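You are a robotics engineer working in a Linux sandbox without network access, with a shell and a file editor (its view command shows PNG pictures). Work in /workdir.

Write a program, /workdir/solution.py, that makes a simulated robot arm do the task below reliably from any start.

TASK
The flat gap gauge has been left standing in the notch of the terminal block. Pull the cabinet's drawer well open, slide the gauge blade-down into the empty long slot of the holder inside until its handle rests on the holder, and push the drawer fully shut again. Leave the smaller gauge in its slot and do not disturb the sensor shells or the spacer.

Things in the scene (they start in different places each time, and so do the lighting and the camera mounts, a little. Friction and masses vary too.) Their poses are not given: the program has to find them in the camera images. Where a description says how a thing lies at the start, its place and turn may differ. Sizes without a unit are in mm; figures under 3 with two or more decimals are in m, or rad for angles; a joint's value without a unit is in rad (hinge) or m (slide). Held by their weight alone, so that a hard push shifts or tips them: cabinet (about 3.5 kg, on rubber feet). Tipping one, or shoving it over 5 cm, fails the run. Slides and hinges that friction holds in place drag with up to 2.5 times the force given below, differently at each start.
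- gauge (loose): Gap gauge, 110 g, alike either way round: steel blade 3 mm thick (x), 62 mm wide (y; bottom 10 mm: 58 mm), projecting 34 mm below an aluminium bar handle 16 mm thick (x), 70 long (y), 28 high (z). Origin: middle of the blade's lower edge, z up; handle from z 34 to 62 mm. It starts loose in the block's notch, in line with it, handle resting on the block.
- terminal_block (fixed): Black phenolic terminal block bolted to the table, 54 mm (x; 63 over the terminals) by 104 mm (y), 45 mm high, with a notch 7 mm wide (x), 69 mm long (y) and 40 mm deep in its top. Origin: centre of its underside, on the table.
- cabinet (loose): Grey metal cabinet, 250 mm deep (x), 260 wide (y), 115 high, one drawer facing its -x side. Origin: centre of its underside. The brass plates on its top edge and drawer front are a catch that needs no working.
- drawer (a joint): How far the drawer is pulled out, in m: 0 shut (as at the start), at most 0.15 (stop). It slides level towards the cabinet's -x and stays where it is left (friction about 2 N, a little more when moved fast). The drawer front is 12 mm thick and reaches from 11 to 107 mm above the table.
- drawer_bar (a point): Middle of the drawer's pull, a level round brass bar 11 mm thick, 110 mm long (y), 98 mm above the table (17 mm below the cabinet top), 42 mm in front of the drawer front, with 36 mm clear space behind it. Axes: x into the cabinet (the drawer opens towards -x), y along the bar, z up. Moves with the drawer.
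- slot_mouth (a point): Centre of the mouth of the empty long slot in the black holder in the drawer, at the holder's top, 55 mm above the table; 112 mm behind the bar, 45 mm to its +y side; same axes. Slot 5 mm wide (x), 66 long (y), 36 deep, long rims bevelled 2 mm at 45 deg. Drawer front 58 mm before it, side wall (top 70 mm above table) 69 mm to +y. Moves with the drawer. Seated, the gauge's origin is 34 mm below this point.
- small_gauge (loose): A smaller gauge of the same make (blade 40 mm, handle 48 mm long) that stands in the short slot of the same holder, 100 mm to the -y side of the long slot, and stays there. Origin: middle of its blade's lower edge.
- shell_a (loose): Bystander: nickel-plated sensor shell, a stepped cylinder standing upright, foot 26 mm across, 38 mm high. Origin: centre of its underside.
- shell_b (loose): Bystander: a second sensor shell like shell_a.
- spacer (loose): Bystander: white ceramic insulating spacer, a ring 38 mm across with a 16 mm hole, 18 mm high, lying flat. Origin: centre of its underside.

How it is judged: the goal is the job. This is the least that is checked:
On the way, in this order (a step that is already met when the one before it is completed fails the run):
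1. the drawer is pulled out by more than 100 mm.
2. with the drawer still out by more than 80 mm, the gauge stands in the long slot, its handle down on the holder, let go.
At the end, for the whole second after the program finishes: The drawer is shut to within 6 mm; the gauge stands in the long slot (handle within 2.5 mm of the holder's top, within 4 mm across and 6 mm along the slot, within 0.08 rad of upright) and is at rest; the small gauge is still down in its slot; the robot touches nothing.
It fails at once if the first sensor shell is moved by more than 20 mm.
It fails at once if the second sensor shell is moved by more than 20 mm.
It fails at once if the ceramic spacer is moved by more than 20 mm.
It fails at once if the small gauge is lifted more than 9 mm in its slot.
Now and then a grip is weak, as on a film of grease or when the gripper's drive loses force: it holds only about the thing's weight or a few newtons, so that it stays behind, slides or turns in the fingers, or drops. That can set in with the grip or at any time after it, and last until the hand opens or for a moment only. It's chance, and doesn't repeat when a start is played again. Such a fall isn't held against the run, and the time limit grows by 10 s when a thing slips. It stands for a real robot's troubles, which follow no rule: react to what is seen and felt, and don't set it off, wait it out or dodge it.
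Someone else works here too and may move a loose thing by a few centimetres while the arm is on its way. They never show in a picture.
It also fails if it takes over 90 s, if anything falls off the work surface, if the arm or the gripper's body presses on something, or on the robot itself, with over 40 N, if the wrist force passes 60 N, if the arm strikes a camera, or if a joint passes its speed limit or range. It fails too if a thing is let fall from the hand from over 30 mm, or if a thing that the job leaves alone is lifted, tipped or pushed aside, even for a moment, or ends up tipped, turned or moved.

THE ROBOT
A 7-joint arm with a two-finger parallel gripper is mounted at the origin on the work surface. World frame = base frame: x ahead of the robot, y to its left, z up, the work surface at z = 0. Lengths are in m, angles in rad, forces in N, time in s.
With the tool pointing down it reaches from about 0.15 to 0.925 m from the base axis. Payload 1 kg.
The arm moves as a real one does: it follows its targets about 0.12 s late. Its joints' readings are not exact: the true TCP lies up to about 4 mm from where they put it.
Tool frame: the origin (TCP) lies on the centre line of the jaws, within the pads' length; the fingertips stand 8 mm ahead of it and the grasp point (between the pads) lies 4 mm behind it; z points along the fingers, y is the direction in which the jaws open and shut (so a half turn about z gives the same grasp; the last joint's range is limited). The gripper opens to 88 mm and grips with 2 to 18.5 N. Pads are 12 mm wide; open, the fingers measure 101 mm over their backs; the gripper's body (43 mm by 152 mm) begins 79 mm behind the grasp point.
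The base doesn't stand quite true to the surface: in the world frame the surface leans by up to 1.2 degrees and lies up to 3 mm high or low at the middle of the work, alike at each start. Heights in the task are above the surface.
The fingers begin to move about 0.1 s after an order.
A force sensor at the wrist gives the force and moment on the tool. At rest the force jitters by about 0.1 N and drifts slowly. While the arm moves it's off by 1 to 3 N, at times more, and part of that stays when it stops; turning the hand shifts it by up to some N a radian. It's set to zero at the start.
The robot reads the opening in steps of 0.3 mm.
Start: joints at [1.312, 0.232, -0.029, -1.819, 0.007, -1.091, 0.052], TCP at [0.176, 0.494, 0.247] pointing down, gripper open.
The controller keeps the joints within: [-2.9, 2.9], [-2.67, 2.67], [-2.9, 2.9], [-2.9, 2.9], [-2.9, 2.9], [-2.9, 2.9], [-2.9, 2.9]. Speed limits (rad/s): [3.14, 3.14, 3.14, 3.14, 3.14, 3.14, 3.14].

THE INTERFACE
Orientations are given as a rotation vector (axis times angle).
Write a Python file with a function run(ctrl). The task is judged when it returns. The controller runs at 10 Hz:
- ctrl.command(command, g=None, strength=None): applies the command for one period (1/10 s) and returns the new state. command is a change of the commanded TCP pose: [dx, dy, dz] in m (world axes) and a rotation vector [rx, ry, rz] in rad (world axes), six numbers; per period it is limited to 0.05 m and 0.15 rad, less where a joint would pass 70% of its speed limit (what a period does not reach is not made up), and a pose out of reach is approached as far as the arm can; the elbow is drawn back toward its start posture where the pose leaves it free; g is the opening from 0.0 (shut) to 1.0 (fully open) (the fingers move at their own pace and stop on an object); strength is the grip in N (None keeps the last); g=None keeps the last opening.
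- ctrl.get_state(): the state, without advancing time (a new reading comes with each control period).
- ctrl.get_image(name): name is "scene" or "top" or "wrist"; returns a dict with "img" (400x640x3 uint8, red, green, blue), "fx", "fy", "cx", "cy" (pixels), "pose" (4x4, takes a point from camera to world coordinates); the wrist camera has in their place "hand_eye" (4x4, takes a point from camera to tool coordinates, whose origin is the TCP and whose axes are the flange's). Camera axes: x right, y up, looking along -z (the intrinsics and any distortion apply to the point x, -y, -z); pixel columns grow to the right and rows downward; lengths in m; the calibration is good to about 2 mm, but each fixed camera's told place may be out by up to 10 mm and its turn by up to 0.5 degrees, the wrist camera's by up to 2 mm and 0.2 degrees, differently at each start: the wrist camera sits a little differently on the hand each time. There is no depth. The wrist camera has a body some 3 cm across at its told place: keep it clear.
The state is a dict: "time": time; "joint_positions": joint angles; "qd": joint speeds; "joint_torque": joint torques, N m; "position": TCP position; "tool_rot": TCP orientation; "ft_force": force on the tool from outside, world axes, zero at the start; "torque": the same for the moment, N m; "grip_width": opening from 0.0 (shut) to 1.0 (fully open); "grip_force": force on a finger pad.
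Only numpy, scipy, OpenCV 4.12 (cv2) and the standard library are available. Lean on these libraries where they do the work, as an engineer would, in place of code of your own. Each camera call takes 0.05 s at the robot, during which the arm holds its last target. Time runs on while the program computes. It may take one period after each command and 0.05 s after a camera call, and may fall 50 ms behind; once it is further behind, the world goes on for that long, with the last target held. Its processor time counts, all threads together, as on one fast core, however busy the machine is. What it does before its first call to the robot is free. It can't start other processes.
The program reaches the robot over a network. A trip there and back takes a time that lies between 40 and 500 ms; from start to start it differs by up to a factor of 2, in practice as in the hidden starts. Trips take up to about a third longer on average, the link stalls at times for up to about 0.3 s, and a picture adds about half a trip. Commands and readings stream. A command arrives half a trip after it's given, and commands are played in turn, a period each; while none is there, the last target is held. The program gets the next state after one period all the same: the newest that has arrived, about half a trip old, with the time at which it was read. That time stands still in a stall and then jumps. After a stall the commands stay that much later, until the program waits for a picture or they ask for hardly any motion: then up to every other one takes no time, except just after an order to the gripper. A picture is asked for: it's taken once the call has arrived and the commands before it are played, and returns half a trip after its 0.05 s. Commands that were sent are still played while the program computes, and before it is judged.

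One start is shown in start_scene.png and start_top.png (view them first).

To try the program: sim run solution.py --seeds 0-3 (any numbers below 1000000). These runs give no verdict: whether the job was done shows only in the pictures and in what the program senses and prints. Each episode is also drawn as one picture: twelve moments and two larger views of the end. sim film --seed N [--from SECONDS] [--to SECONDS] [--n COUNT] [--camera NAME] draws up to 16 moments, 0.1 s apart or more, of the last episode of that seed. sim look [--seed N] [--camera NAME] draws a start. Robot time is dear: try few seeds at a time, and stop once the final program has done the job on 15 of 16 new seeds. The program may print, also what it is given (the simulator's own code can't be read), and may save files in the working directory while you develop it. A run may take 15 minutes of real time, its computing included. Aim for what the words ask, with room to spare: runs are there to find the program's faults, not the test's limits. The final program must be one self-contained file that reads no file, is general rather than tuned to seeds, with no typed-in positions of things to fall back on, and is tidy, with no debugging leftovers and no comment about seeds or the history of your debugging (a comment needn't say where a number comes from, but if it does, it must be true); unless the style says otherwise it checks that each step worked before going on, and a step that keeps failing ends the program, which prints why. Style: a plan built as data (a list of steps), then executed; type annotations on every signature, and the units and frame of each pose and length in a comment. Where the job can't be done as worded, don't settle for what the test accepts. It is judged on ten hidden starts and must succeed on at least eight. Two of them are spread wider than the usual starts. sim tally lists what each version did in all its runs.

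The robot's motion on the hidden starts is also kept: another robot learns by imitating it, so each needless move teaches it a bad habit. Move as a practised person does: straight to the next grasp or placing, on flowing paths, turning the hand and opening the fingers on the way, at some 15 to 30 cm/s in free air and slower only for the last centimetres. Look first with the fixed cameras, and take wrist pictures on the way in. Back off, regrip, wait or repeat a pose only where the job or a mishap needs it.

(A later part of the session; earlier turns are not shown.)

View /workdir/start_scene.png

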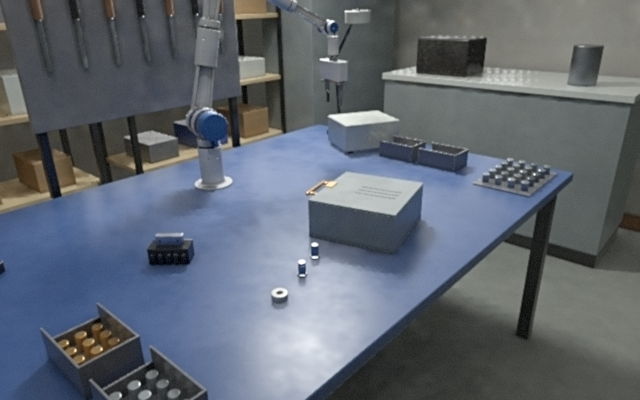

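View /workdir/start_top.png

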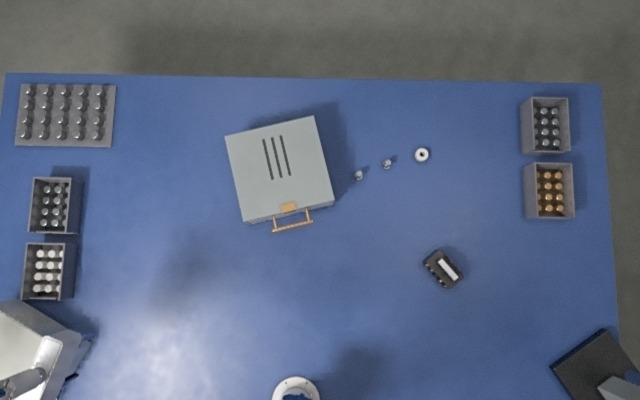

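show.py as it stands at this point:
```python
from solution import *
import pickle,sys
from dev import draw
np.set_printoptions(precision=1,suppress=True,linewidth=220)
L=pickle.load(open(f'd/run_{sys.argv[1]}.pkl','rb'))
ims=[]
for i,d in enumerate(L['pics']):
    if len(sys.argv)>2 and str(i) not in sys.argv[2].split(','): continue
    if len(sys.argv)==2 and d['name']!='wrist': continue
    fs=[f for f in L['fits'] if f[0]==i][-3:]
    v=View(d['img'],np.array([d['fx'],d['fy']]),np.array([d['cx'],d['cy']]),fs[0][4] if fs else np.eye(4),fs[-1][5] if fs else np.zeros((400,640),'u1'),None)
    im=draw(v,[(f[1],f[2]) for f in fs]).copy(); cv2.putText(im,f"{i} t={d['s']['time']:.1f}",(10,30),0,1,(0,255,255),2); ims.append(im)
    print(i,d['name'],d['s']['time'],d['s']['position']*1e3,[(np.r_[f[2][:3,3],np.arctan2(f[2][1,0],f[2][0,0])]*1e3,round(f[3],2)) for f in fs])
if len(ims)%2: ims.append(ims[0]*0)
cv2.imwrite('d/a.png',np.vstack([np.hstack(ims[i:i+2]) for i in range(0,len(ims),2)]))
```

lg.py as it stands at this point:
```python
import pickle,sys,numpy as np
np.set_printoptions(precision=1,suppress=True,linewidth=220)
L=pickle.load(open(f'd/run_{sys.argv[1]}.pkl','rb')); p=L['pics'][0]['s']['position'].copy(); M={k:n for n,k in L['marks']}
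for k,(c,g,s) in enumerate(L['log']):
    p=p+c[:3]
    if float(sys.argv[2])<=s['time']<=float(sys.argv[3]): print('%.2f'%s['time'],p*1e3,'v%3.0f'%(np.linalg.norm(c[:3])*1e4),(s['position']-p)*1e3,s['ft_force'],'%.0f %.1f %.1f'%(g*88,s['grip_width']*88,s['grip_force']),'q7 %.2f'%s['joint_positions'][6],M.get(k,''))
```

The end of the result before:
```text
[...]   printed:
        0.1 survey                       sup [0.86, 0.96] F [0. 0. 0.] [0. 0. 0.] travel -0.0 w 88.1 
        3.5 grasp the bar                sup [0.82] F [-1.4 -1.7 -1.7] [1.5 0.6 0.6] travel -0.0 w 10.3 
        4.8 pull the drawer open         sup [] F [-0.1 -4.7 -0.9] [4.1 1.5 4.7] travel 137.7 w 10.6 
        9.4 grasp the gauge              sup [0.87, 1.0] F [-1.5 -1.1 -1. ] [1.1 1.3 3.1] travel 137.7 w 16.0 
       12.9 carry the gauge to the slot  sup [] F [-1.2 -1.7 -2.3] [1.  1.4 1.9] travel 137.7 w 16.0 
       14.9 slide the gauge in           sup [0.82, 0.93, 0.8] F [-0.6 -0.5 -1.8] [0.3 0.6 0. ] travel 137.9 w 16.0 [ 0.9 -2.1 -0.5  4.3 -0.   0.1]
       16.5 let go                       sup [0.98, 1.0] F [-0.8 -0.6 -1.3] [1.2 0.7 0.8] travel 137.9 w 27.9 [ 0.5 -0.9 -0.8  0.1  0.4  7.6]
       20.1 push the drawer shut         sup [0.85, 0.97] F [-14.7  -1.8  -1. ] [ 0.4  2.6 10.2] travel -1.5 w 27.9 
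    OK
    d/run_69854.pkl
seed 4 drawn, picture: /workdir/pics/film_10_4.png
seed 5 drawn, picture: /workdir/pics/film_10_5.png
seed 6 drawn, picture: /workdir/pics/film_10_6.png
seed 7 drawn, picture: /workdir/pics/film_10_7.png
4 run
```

```bash
cd /workdir; python3 show.py 79141; python3 lg.py 79141 8 21
```

View /workdir/d/a.png

View /workdir/pics/film_10_6.png

```text
1 wrist 3.05 [564.  119.8 153.4] [(array([573.5, 110.1,  -1.9,  31. ]), 0.81)]
2 wrist 8.0 [ 382.3 -257.9  135.3] [(array([ 389.6, -259.7,   -5.8, -228.8]), 0.64), (array([ 390.7, -259.6,    5.2, -230.4]), 0.68)]
3 wrist 12.3917 [547.5 154.3 146.9] [(array([549.3, 152.1, 101.2,  30.6]), 0.89), (array([437.3, 103.8,   0.1,  33.4]), 0.79), (array([572. , 108.3,   0.7,  33.2]), 0.73)]
4 wrist 15.6333 [438.4 104.3 144.8] [(array([438.5, 103.7,  -0.7,  31.6]), 0.87), (array([549.5, 152.2,  19.1,  30.3]), 0.91)]
5 wrist 19.0667 [577.  107.7 153.8] [(array([572.2, 110.1,  -1.2,  27.6]), 0.78), (array([573.2, 109.6,  -1.4,  27.4]), 0.72)]
8.10 [ 383.7 -258.7  130.8] v 40 [-0.9  0.9  4.5] [0.1 0.1 0. ] 36 35.9 0.0 q7 -1.97 
8.10 [ 386.  -259.   120.1] v109 [-3.2  1.2 15.1] [0.1 0.1 0. ] 36 35.9 0.0 q7 -1.97 
8.33 [ 388.2 -259.2  108.7] v116 [-3.7  0.9 24. ] [0.  0.3 0.3] 36 35.9 0.0 q7 -1.97 
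8.43 [ 389.7 -259.3   97.8] v111 [-3.5  0.2 30.1] [ 0.4 -0.2  0.4] 36 35.9 0.0 q7 -1.97 
8.53 [ 390.5 -259.4   87.1] v107 [-2.9  0.5 30.4] [ 0.   0.1 -0.1] 36 35.9 0.0 q7 -1.97 
8.63 [ 390.7 -259.4   76.8] v103 [-1.7  0.6 29. ] [ 0.2  0.7 -0. ] 36 35.9 0.0 q7 -1.97 
8.73 [ 390.7 -259.4   66.9] v 99 [-0.6  0.5 27.9] [ 1.1 -0.2 -0.2] 36 35.9 0.0 q7 -1.97 
8.83 [ 390.7 -259.4   57.2] v 97 [-0.   0.4 27.1] [0.5 0.2 0.4] 36 35.9 0.0 q7 -1.97 
8.93 [ 390.7 -259.4   53.3] v 40 [ 0.1  0.3 21. ] [ 0.3 -0.   0.8] 36 35.9 0.0 q7 -1.97 
9.03 [ 390.7 -259.4   53.3] v  0 [ 0.2  0.3 12. ] [-0.3  0.1  0.2] 0 35.9 0.0 q7 -1.97 
9.12 [ 390.7 -259.4   53.3] v  0 [-0.1  0.5  4.6] [-0.3  0.3  0.5] 0 35.9 0.0 q7 -1.97 
9.23 [ 390.7 -259.4   53.3] v  0 [-0.1  0.6  0.7] [-0.1 -0.1 -0. ] 0 32.9 0.0 q7 -1.97 
9.28 [ 390.7 -259.4   53.3] v  0 [0.1 0.4 0.4] [ 0.  -0.1  0.1] 0 25.9 0.0 q7 -1.97 
9.43 [ 390.7 -259.4   53.3] v  0 [-0.1  0.4  0.2] [-1.4  1.2  5.2] 0 16.0 16.0 q7 -1.97 
9.53 [ 390.7 -259.4   57. ] v 37 [-0.1  0.4 -3.5] [-1.5  1.   4.9] 0 16.0 16.0 q7 -1.97 carry the gauge to the slot
9.63 [ 390.7 -259.4   68. ] v111 [ -0.1   0.4 -14.6] [-1.3  0.6  3.7] 0 16.0 16.0 q7 -1.96 
9.73 [ 390.7 -259.4   83.4] v154 [ -0.2   0.6 -29.1] [ 0.5 -0.1 -0.8] 0 16.0 16.0 q7 -1.96 
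9.82 [ 390.7 -259.4   99.3] v159 [ -1.4   1.5 -40.1] [-0.4 -0.1 -1.2] 0 16.0 16.0 q7 -1.95 
9.93 [ 390.8 -259.2  121. ] v218 [ -1.1   0.9 -49.9] [-0.   0.6 -0.9] 0 16.0 16.0 q7 -1.95 
10.03 [ 392.7 -254.2  147.1] v266 [ -1.8  -4.1 -59.3] [-0.7 -0.3 -0.3] 0 16.0 16.0 q7 -1.94 
10.13 [ 397.5 -241.5  167.2] v242 [ -6.6 -16.5 -61.4] [ 0.4  0.4 -0.6] 0 16.0 16.0 q7 -1.93 
10.23 [ 405.2 -221.2  179.2] v248 [-13.6 -34.9 -50.7] [ 0.3 -0.7 -1.2] 0 16.0 16.0 q7 -1.92 
10.33 [ 414.6 -196.4  183. ] v268 [-20.3 -53.9 -31. ] [-0.8 -0.3  0.2] 0 16.0 16.0 q7 -1.89 
10.43 [ 424.1 -171.2  183. ] v269 [-24.8 -66.7 -14.3] [-0.2  0.4 -0.5] 0 16.0 16.0 q7 -1.86 
10.53 [ 433.6 -146.   183. ] v269 [-25.4 -69.3  -2.9] [-0.2  0.  -0.2] 0 16.0 16.0 q7 -1.81 
10.63 [ 443.1 -120.9  183. ] v269 [-24.5 -70.4   1.2] [ 0.4  0.5 -0.7] 0 16.0 16.0 q7 -1.77 
10.72 [452.7 -95.7 183. ] v269 [-25.5 -72.3   1.6] [ 0.8  0.4 -0.9] 0 16.0 16.0 q7 -1.72 
10.82 [462.2 -70.5 183. ] v269 [-25.7 -72.3   1.6] [ 0.5  0.4 -1.3] 0 16.0 16.0 q7 -1.68 
10.93 [471.7 -45.3 183. ] v269 [-25.6 -70.    1.3] [-0.8  0.1 -0.8] 0 16.0 16.0 q7 -1.62 
11.02 [481.2 -20.1 183. ] v269 [-27.8 -74.1   1.6] [-0.3 -0.1  0.3] 0 16.0 16.0 q7 -1.59 
11.13 [490.8   5.1 183. ] v269 [-26.1 -70.    1.9] [ 0.2  0.4 -0.7] 0 16.0 16.0 q7 -1.53 
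11.23 [500.3  30.2 183. ] v269 [-26.  -70.1   1.9] [ 0.4 -0.4 -1.3] 0 16.0 16.0 q7 -1.49 
11.32 [509.8  55.4 183. ] v269 [-27.6 -74.3   1.9] [-0.1  0.6 -1.2] 0 16.0 16.0 q7 -1.46 
11.43 [519.4  80.6 183. ] v269 [-25.9 -70.2   2. ] [-1.  -0.2  0. ] 0 16.0 16.0 q7 -1.41 
11.53 [528.9 105.8 183. ] v269 [-26.7 -72.4   2. ] [-0.7 -0.  -1.2] 0 16.0 16.0 q7 -1.38 
11.63 [537.8 129.4 182.4] v253 [-25.2 -68.8   2.6] [ 0.6  0.2 -0.1] 0 16.0 16.0 q7 -1.34 
11.73 [543.8 145.2 175.1] v184 [-21.6 -59.4  10. ] [-0.4 -0.1 -1.6] 0 16.0 16.0 q7 -1.30 
11.82 [546.7 152.8 160.9] v164 [-16.6 -46.4  24.1] [-1.  -0.6 -0.2] 0 16.0 16.0 q7 -1.28 
11.92 [547.2 154.2 149.9] v111 [ -8.4 -25.4  32.8] [ 0.6 -0.6  0.2] 0 16.0 16.0 q7 -1.25 
12.03 [547.2 154.2 146.2] v 37 [-2.3 -8.2 25.5] [ 0.1 -0.1  0.3] 0 16.0 16.0 q7 -1.23 
12.13 [547.2 154.2 146.2] v  0 [-0.2 -0.5 12.8] [ 1.1  0.7 -0.4] 0 16.0 16.0 q7 -1.23 slide the gauge in
12.49 [547.  154.3 142.5] v 37 [0.6 0.  4.4] [-0.2 -0.2 -0.7] 0 16.0 16.0 q7 -1.23 
12.59 [546.5 154.5 133.3] v 92 [ 1.2  0.  13.4] [-0.1 -0.3 -0.7] 0 16.0 16.0 q7 -1.23 
12.69 [546.3 154.6 123.8] v 96 [ 1.7  0.1 19.9] [-0.1 -0.2 -0.7] 0 16.0 16.0 q7 -1.23 
12.79 [546.2 154.6 114.2] v 96 [ 1.1  0.2 21.6] [ 0.2 -0.4 -0.3] 0 16.0 16.0 q7 -1.23 
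12.89 [546.2 154.6 108. ] v 62 [ 0.4  0.3 18. ] [-0.1 -0.5 -1.1] 0 16.0 16.0 q7 -1.23 
12.99 [546.2 154.7 104.6] v 33 [ 0.   0.3 11.9] [-0.9 -0.1 -1.2] 0 16.0 16.0 q7 -1.23 
13.08 [546.2 154.7 101.3] v 33 [-0.1  0.3  8.8] [ 0.1  0.  -0.9] 0 16.0 16.0 q7 -1.23 
13.19 [546.2 154.7  97.9] v 33 [0.1 0.3 7.7] [-0.3 -0.  -1.3] 0 16.0 16.0 q7 -1.23 
13.28 [546.1 154.7  92.6] v 54 [ 0.3  0.4 10.2] [-0.1 -0.  -1.1] 0 16.0 16.0 q7 -1.23 
13.39 [546.1 154.7  85.9] v 67 [ 0.4  0.4 13.3] [-0.4 -0.3 -0.6] 0 16.0 16.0 q7 -1.24 
13.49 [546.1 154.7  79.2] v 67 [ 0.5  0.4 15.4] [ 0.  -0.4 -0.5] 0 16.0 16.0 q7 -1.24 
13.59 [546.1 154.7  73.3] v 59 [ 0.4  0.4 15. ] [-0.4  0.3 -0.4] 0 16.0 16.0 q7 -1.24 
13.69 [546.1 154.7  70. ] v 33 [ 0.2  0.3 11.7] [-0.2 -0.5 -1.3] 0 16.0 16.0 q7 -1.24 
13.79 [546.1 154.7  67.4] v 26 [0.1 0.3 8.5] [-0.2 -0.4 -1. ] 0 16.0 16.0 q7 -1.24 
13.89 [546.1 154.7  67.4] v  0 [0.1 0.3 4.2] [-0.2 -0.2 -0.8] 0 16.0 16.0 q7 -1.24 
13.98 [546.1 154.7  67.4] v  0 [0.1 0.3 1.6] [ 0.1 -0.2 -1. ] 28 16.0 16.0 q7 -1.24 let go
14.07 [546.1 154.7  67.4] v  0 [0.1 0.3 0.5] [-0.1 -0.3 -0.7] 28 16.0 16.0 q7 -1.24 
14.19 [546.1 154.7  70.8] v 34 [ 0.1  0.3 -3. ] [-0.2 -0.2  0.1] 28 22.9 0.0 q7 -1.24 
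14.29 [546.1 154.7  81.1] v103 [ -0.1   0.2 -13.2] [-0.1 -0.3 -0. ] 28 27.3 0.0 q7 -1.24 
14.39 [546.1 154.7  98.3] v172 [ -1.1  -0.1 -29.4] [ 0.2 -0.5 -0.6] 28 27.9 0.0 q7 -1.25 
14.47 [545.6 154.5 120.1] v219 [ -0.8   0.1 -45.4] [ 0.1 -0.3 -0.6] 28 27.9 0.0 q7 -1.25 
14.59 [539.6 151.7 135.2] v165 [  6.    3.2 -43.5] [ 0.5 -0.4 -0.4] 28 27.9 0.0 q7 -1.25 
14.68 [526.5 145.5 142.5] v161 [ 19.3   9.3 -32.7] [ 0.3 -0.1  1.1] 28 27.9 0.0 q7 -1.25 
14.78 [509.2 137.4 143.4] v192 [ 33.8  16.1 -15.4] [ 0.5 -0.7 -0.3] 28 27.9 0.0 q7 -1.26 
14.89 [487.1 127.  143.6] v244 [46.1 21.7 -3.3] [-0.1 -0.5  0.3] 28 27.9 0.0 q7 -1.26 
14.98 [465.5 116.8 143.8] v238 [52.4 24.7 -0.3] [1.5 0.6 0.3] 28 27.9 0.0 q7 -1.27 
15.09 [450.  109.5 144. ] v171 [46.3 21.9  0.3] [-0.2  1.3 -0. ] 28 27.9 0.0 q7 -1.28 
15.18 [440.7 105.1 144.1] v103 [37.  17.5  0.5] [-0.9  0.   0.6] 28 27.9 0.0 q7 -1.29 
15.26 [437.6 103.7 144.1] v 34 [25.9 12.2  0.7] [-1.3 -0.2 -0.2] 28 27.9 0.0 q7 -1.30 
15.39 [437.6 103.7 144.1] v  0 [8.2 3.9 1. ] [-0.2 -0.4 -0.7] 28 27.9 0.0 q7 -1.30 
15.72 [437.7 103.6 141.1] v 31 [0.5 0.7 3.6] [-0.  -0.2 -0. ] 28 27.9 0.0 q7 -1.31 push the drawer shut
15.80 [438.  103.5 132.4] v 87 [ 0.2  0.8 12.2] [ 0.1 -0.3 -0.1] 28 27.9 0.0 q7 -1.31 
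15.93 [438.2 103.4 122.8] v 96 [ 0.5  0.9 19.5] [-0.6 -0.1  0.4] 28 27.9 0.0 q7 -1.31 
16.03 [438.3 103.3 113.4] v 93 [ 0.4  0.7 21.6] [-0.2  0.   0.1] 28 27.9 0.0 q7 -1.31 
16.13 [438.3 103.3 104.6] v 89 [-0.   0.4 21.3] [ 0.  -0.5  0.2] 28 27.9 0.0 q7 -1.31 
16.23 [438.3 103.3  96.4] v 82 [ 0.1  0.4 20.7] [-0.2  0.2 -0.4] 28 27.9 0.0 q7 -1.32 
16.33 [438.3 103.3  93.3] v 31 [ 0.2  0.4 14.9] [-0.3 -0.3  0.3] 28 27.9 0.0 q7 -1.32 
16.43 [442.3 103.5  93.3] v 40 [-4.   0.2  6.6] [ 0.4 -0.4 -0.6] 28 27.9 0.0 q7 -1.32 
16.50 [454.2 103.8  93.4] v119 [-16.1  -0.2   2.8] [ 0.1 -0.1 -0. ] 28 27.9 0.0 q7 -1.32 
16.63 [471.1 104.4  93.4] v168 [-31.1  -0.7  -0.2] [-1.1 -0.3 -0.1] 28 27.9 0.0 q7 -1.32 
16.73 [488.  104.9  93.4] v169 [-41.   -0.6  -0.4] [-7.6  0.9  5.3] 28 27.9 3.4 q7 -1.33 
16.82 [504.9 105.4  93.5] v169 [-44.2  -0.5  -0.3] [-4.5  1.2  1.2] 28 27.9 1.9 q7 -1.33 
16.91 [521.9 106.   93.5] v169 [-47.2  -0.5  -0.4] [-4.2  1.4  1.4] 28 27.9 2.0 q7 -1.34 
17.03 [538.8 106.5  93.5] v169 [-42.9  -0.   -0.5] [-3.9  2.2  2.7] 28 27.9 1.9 q7 -1.35 
17.13 [555.7 107.1  93.6] v169 [-43.    0.2  -0.6] [-3.9  1.4  1.7] 28 27.9 2.0 q7 -1.35 
17.23 [568.7 107.5  93.6] v130 [-39.1   0.5  -0.7] [-3.3  1.8  1.6] 28 27.9 2.0 q7 -1.36 
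17.33 [573.9 107.6  93.6] v 52 [-27.5   1.1  -0.8] [-3.5  1.7  2.3] 28 27.9 1.8 q7 -1.36 
17.43 [576.4 107.7  93.6] v 25 [-15.4   1.7  -0.9] [-2.7  2.3  0.8] 28 27.9 1.4 q7 -1.37 
17.53 [578.9 107.8  93.6] v 25 [-8.9  1.8 -0.8] [-2.6  2.5 -0.7] 28 27.9 1.3 q7 -1.37 
17.62 [581.4 107.9  93.6] v 25 [-7.9  1.6 -0.7] [-3.3  2.5 -1.4] 28 27.9 1.5 q7 -1.37 
17.73 [583.9 107.9  93.6] v 25 [-7.8  1.2 -0.6] [-3.3  2.6 -1.9] 28 27.9 1.6 q7 -1.37 
17.83 [586.4 108.   93.6] v 25 [-7.1  0.6 -0.3] [-3.5  2.4 -2.5] 28 27.9 1.5 q7 -1.37 
17.93 [588.5 108.1  93.6] v 21 [-6.9  0.2 -0.2] [-6.3  2.3 -0.5] 28 27.9 3.1 q7 -1.37 
18.02 [588.5 108.1  93.6] v  0 [-6.9  0.2 -0.4] [-10.    2.6   4. ] 28 27.9 5.0 q7 -1.37 
18.12 [584.5 108.   93.6] v 39 [-2.8  0.3 -0.6] [-14.1   2.3   7.5] 28 28.3 7.1 q7 -1.37 
18.23 [577.1 107.7  95. ] v 75 [ 4.6  0.6 -2. ] [-15.2   2.2   8.1] 28 28.3 7.4 q7 -1.37 
18.33 [576.5 107.7 103.2] v 82 [  5.2   0.6 -10.1] [-11.3   3.    5.6] 28 28.3 5.5 q7 -1.37 
18.43 [576.5 107.7 118.7] v155 [  4.9   0.1 -24.5] [-0.3 -0.2 -0.5] 28 27.9 0.2 q7 -1.37 
18.53 [576.5 107.7 137.9] v191 [  3.9  -1.7 -36.2] [ 0.6 -0.7 -0.9] 28 27.9 0.0 q7 -1.37 
18.63 [576.5 107.7 149.7] v118 [  1.3  -1.9 -36.5] [-0.7 -0.2 -0.7] 28 27.9 0.0 q7 -1.37 
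18.73 [576.5 107.7 153.6] v 39 [  1.3  -1.2 -24. ] [ 0.1 -0.6  0.3] 28 27.9 0.0 q7 -1.37 
18.83 [576.5 107.7 153.6] v  0 [ 1.8 -0.7 -9. ] [-0.2 -0.   0.2] 28 27.9 0.0 q7 -1.37
```

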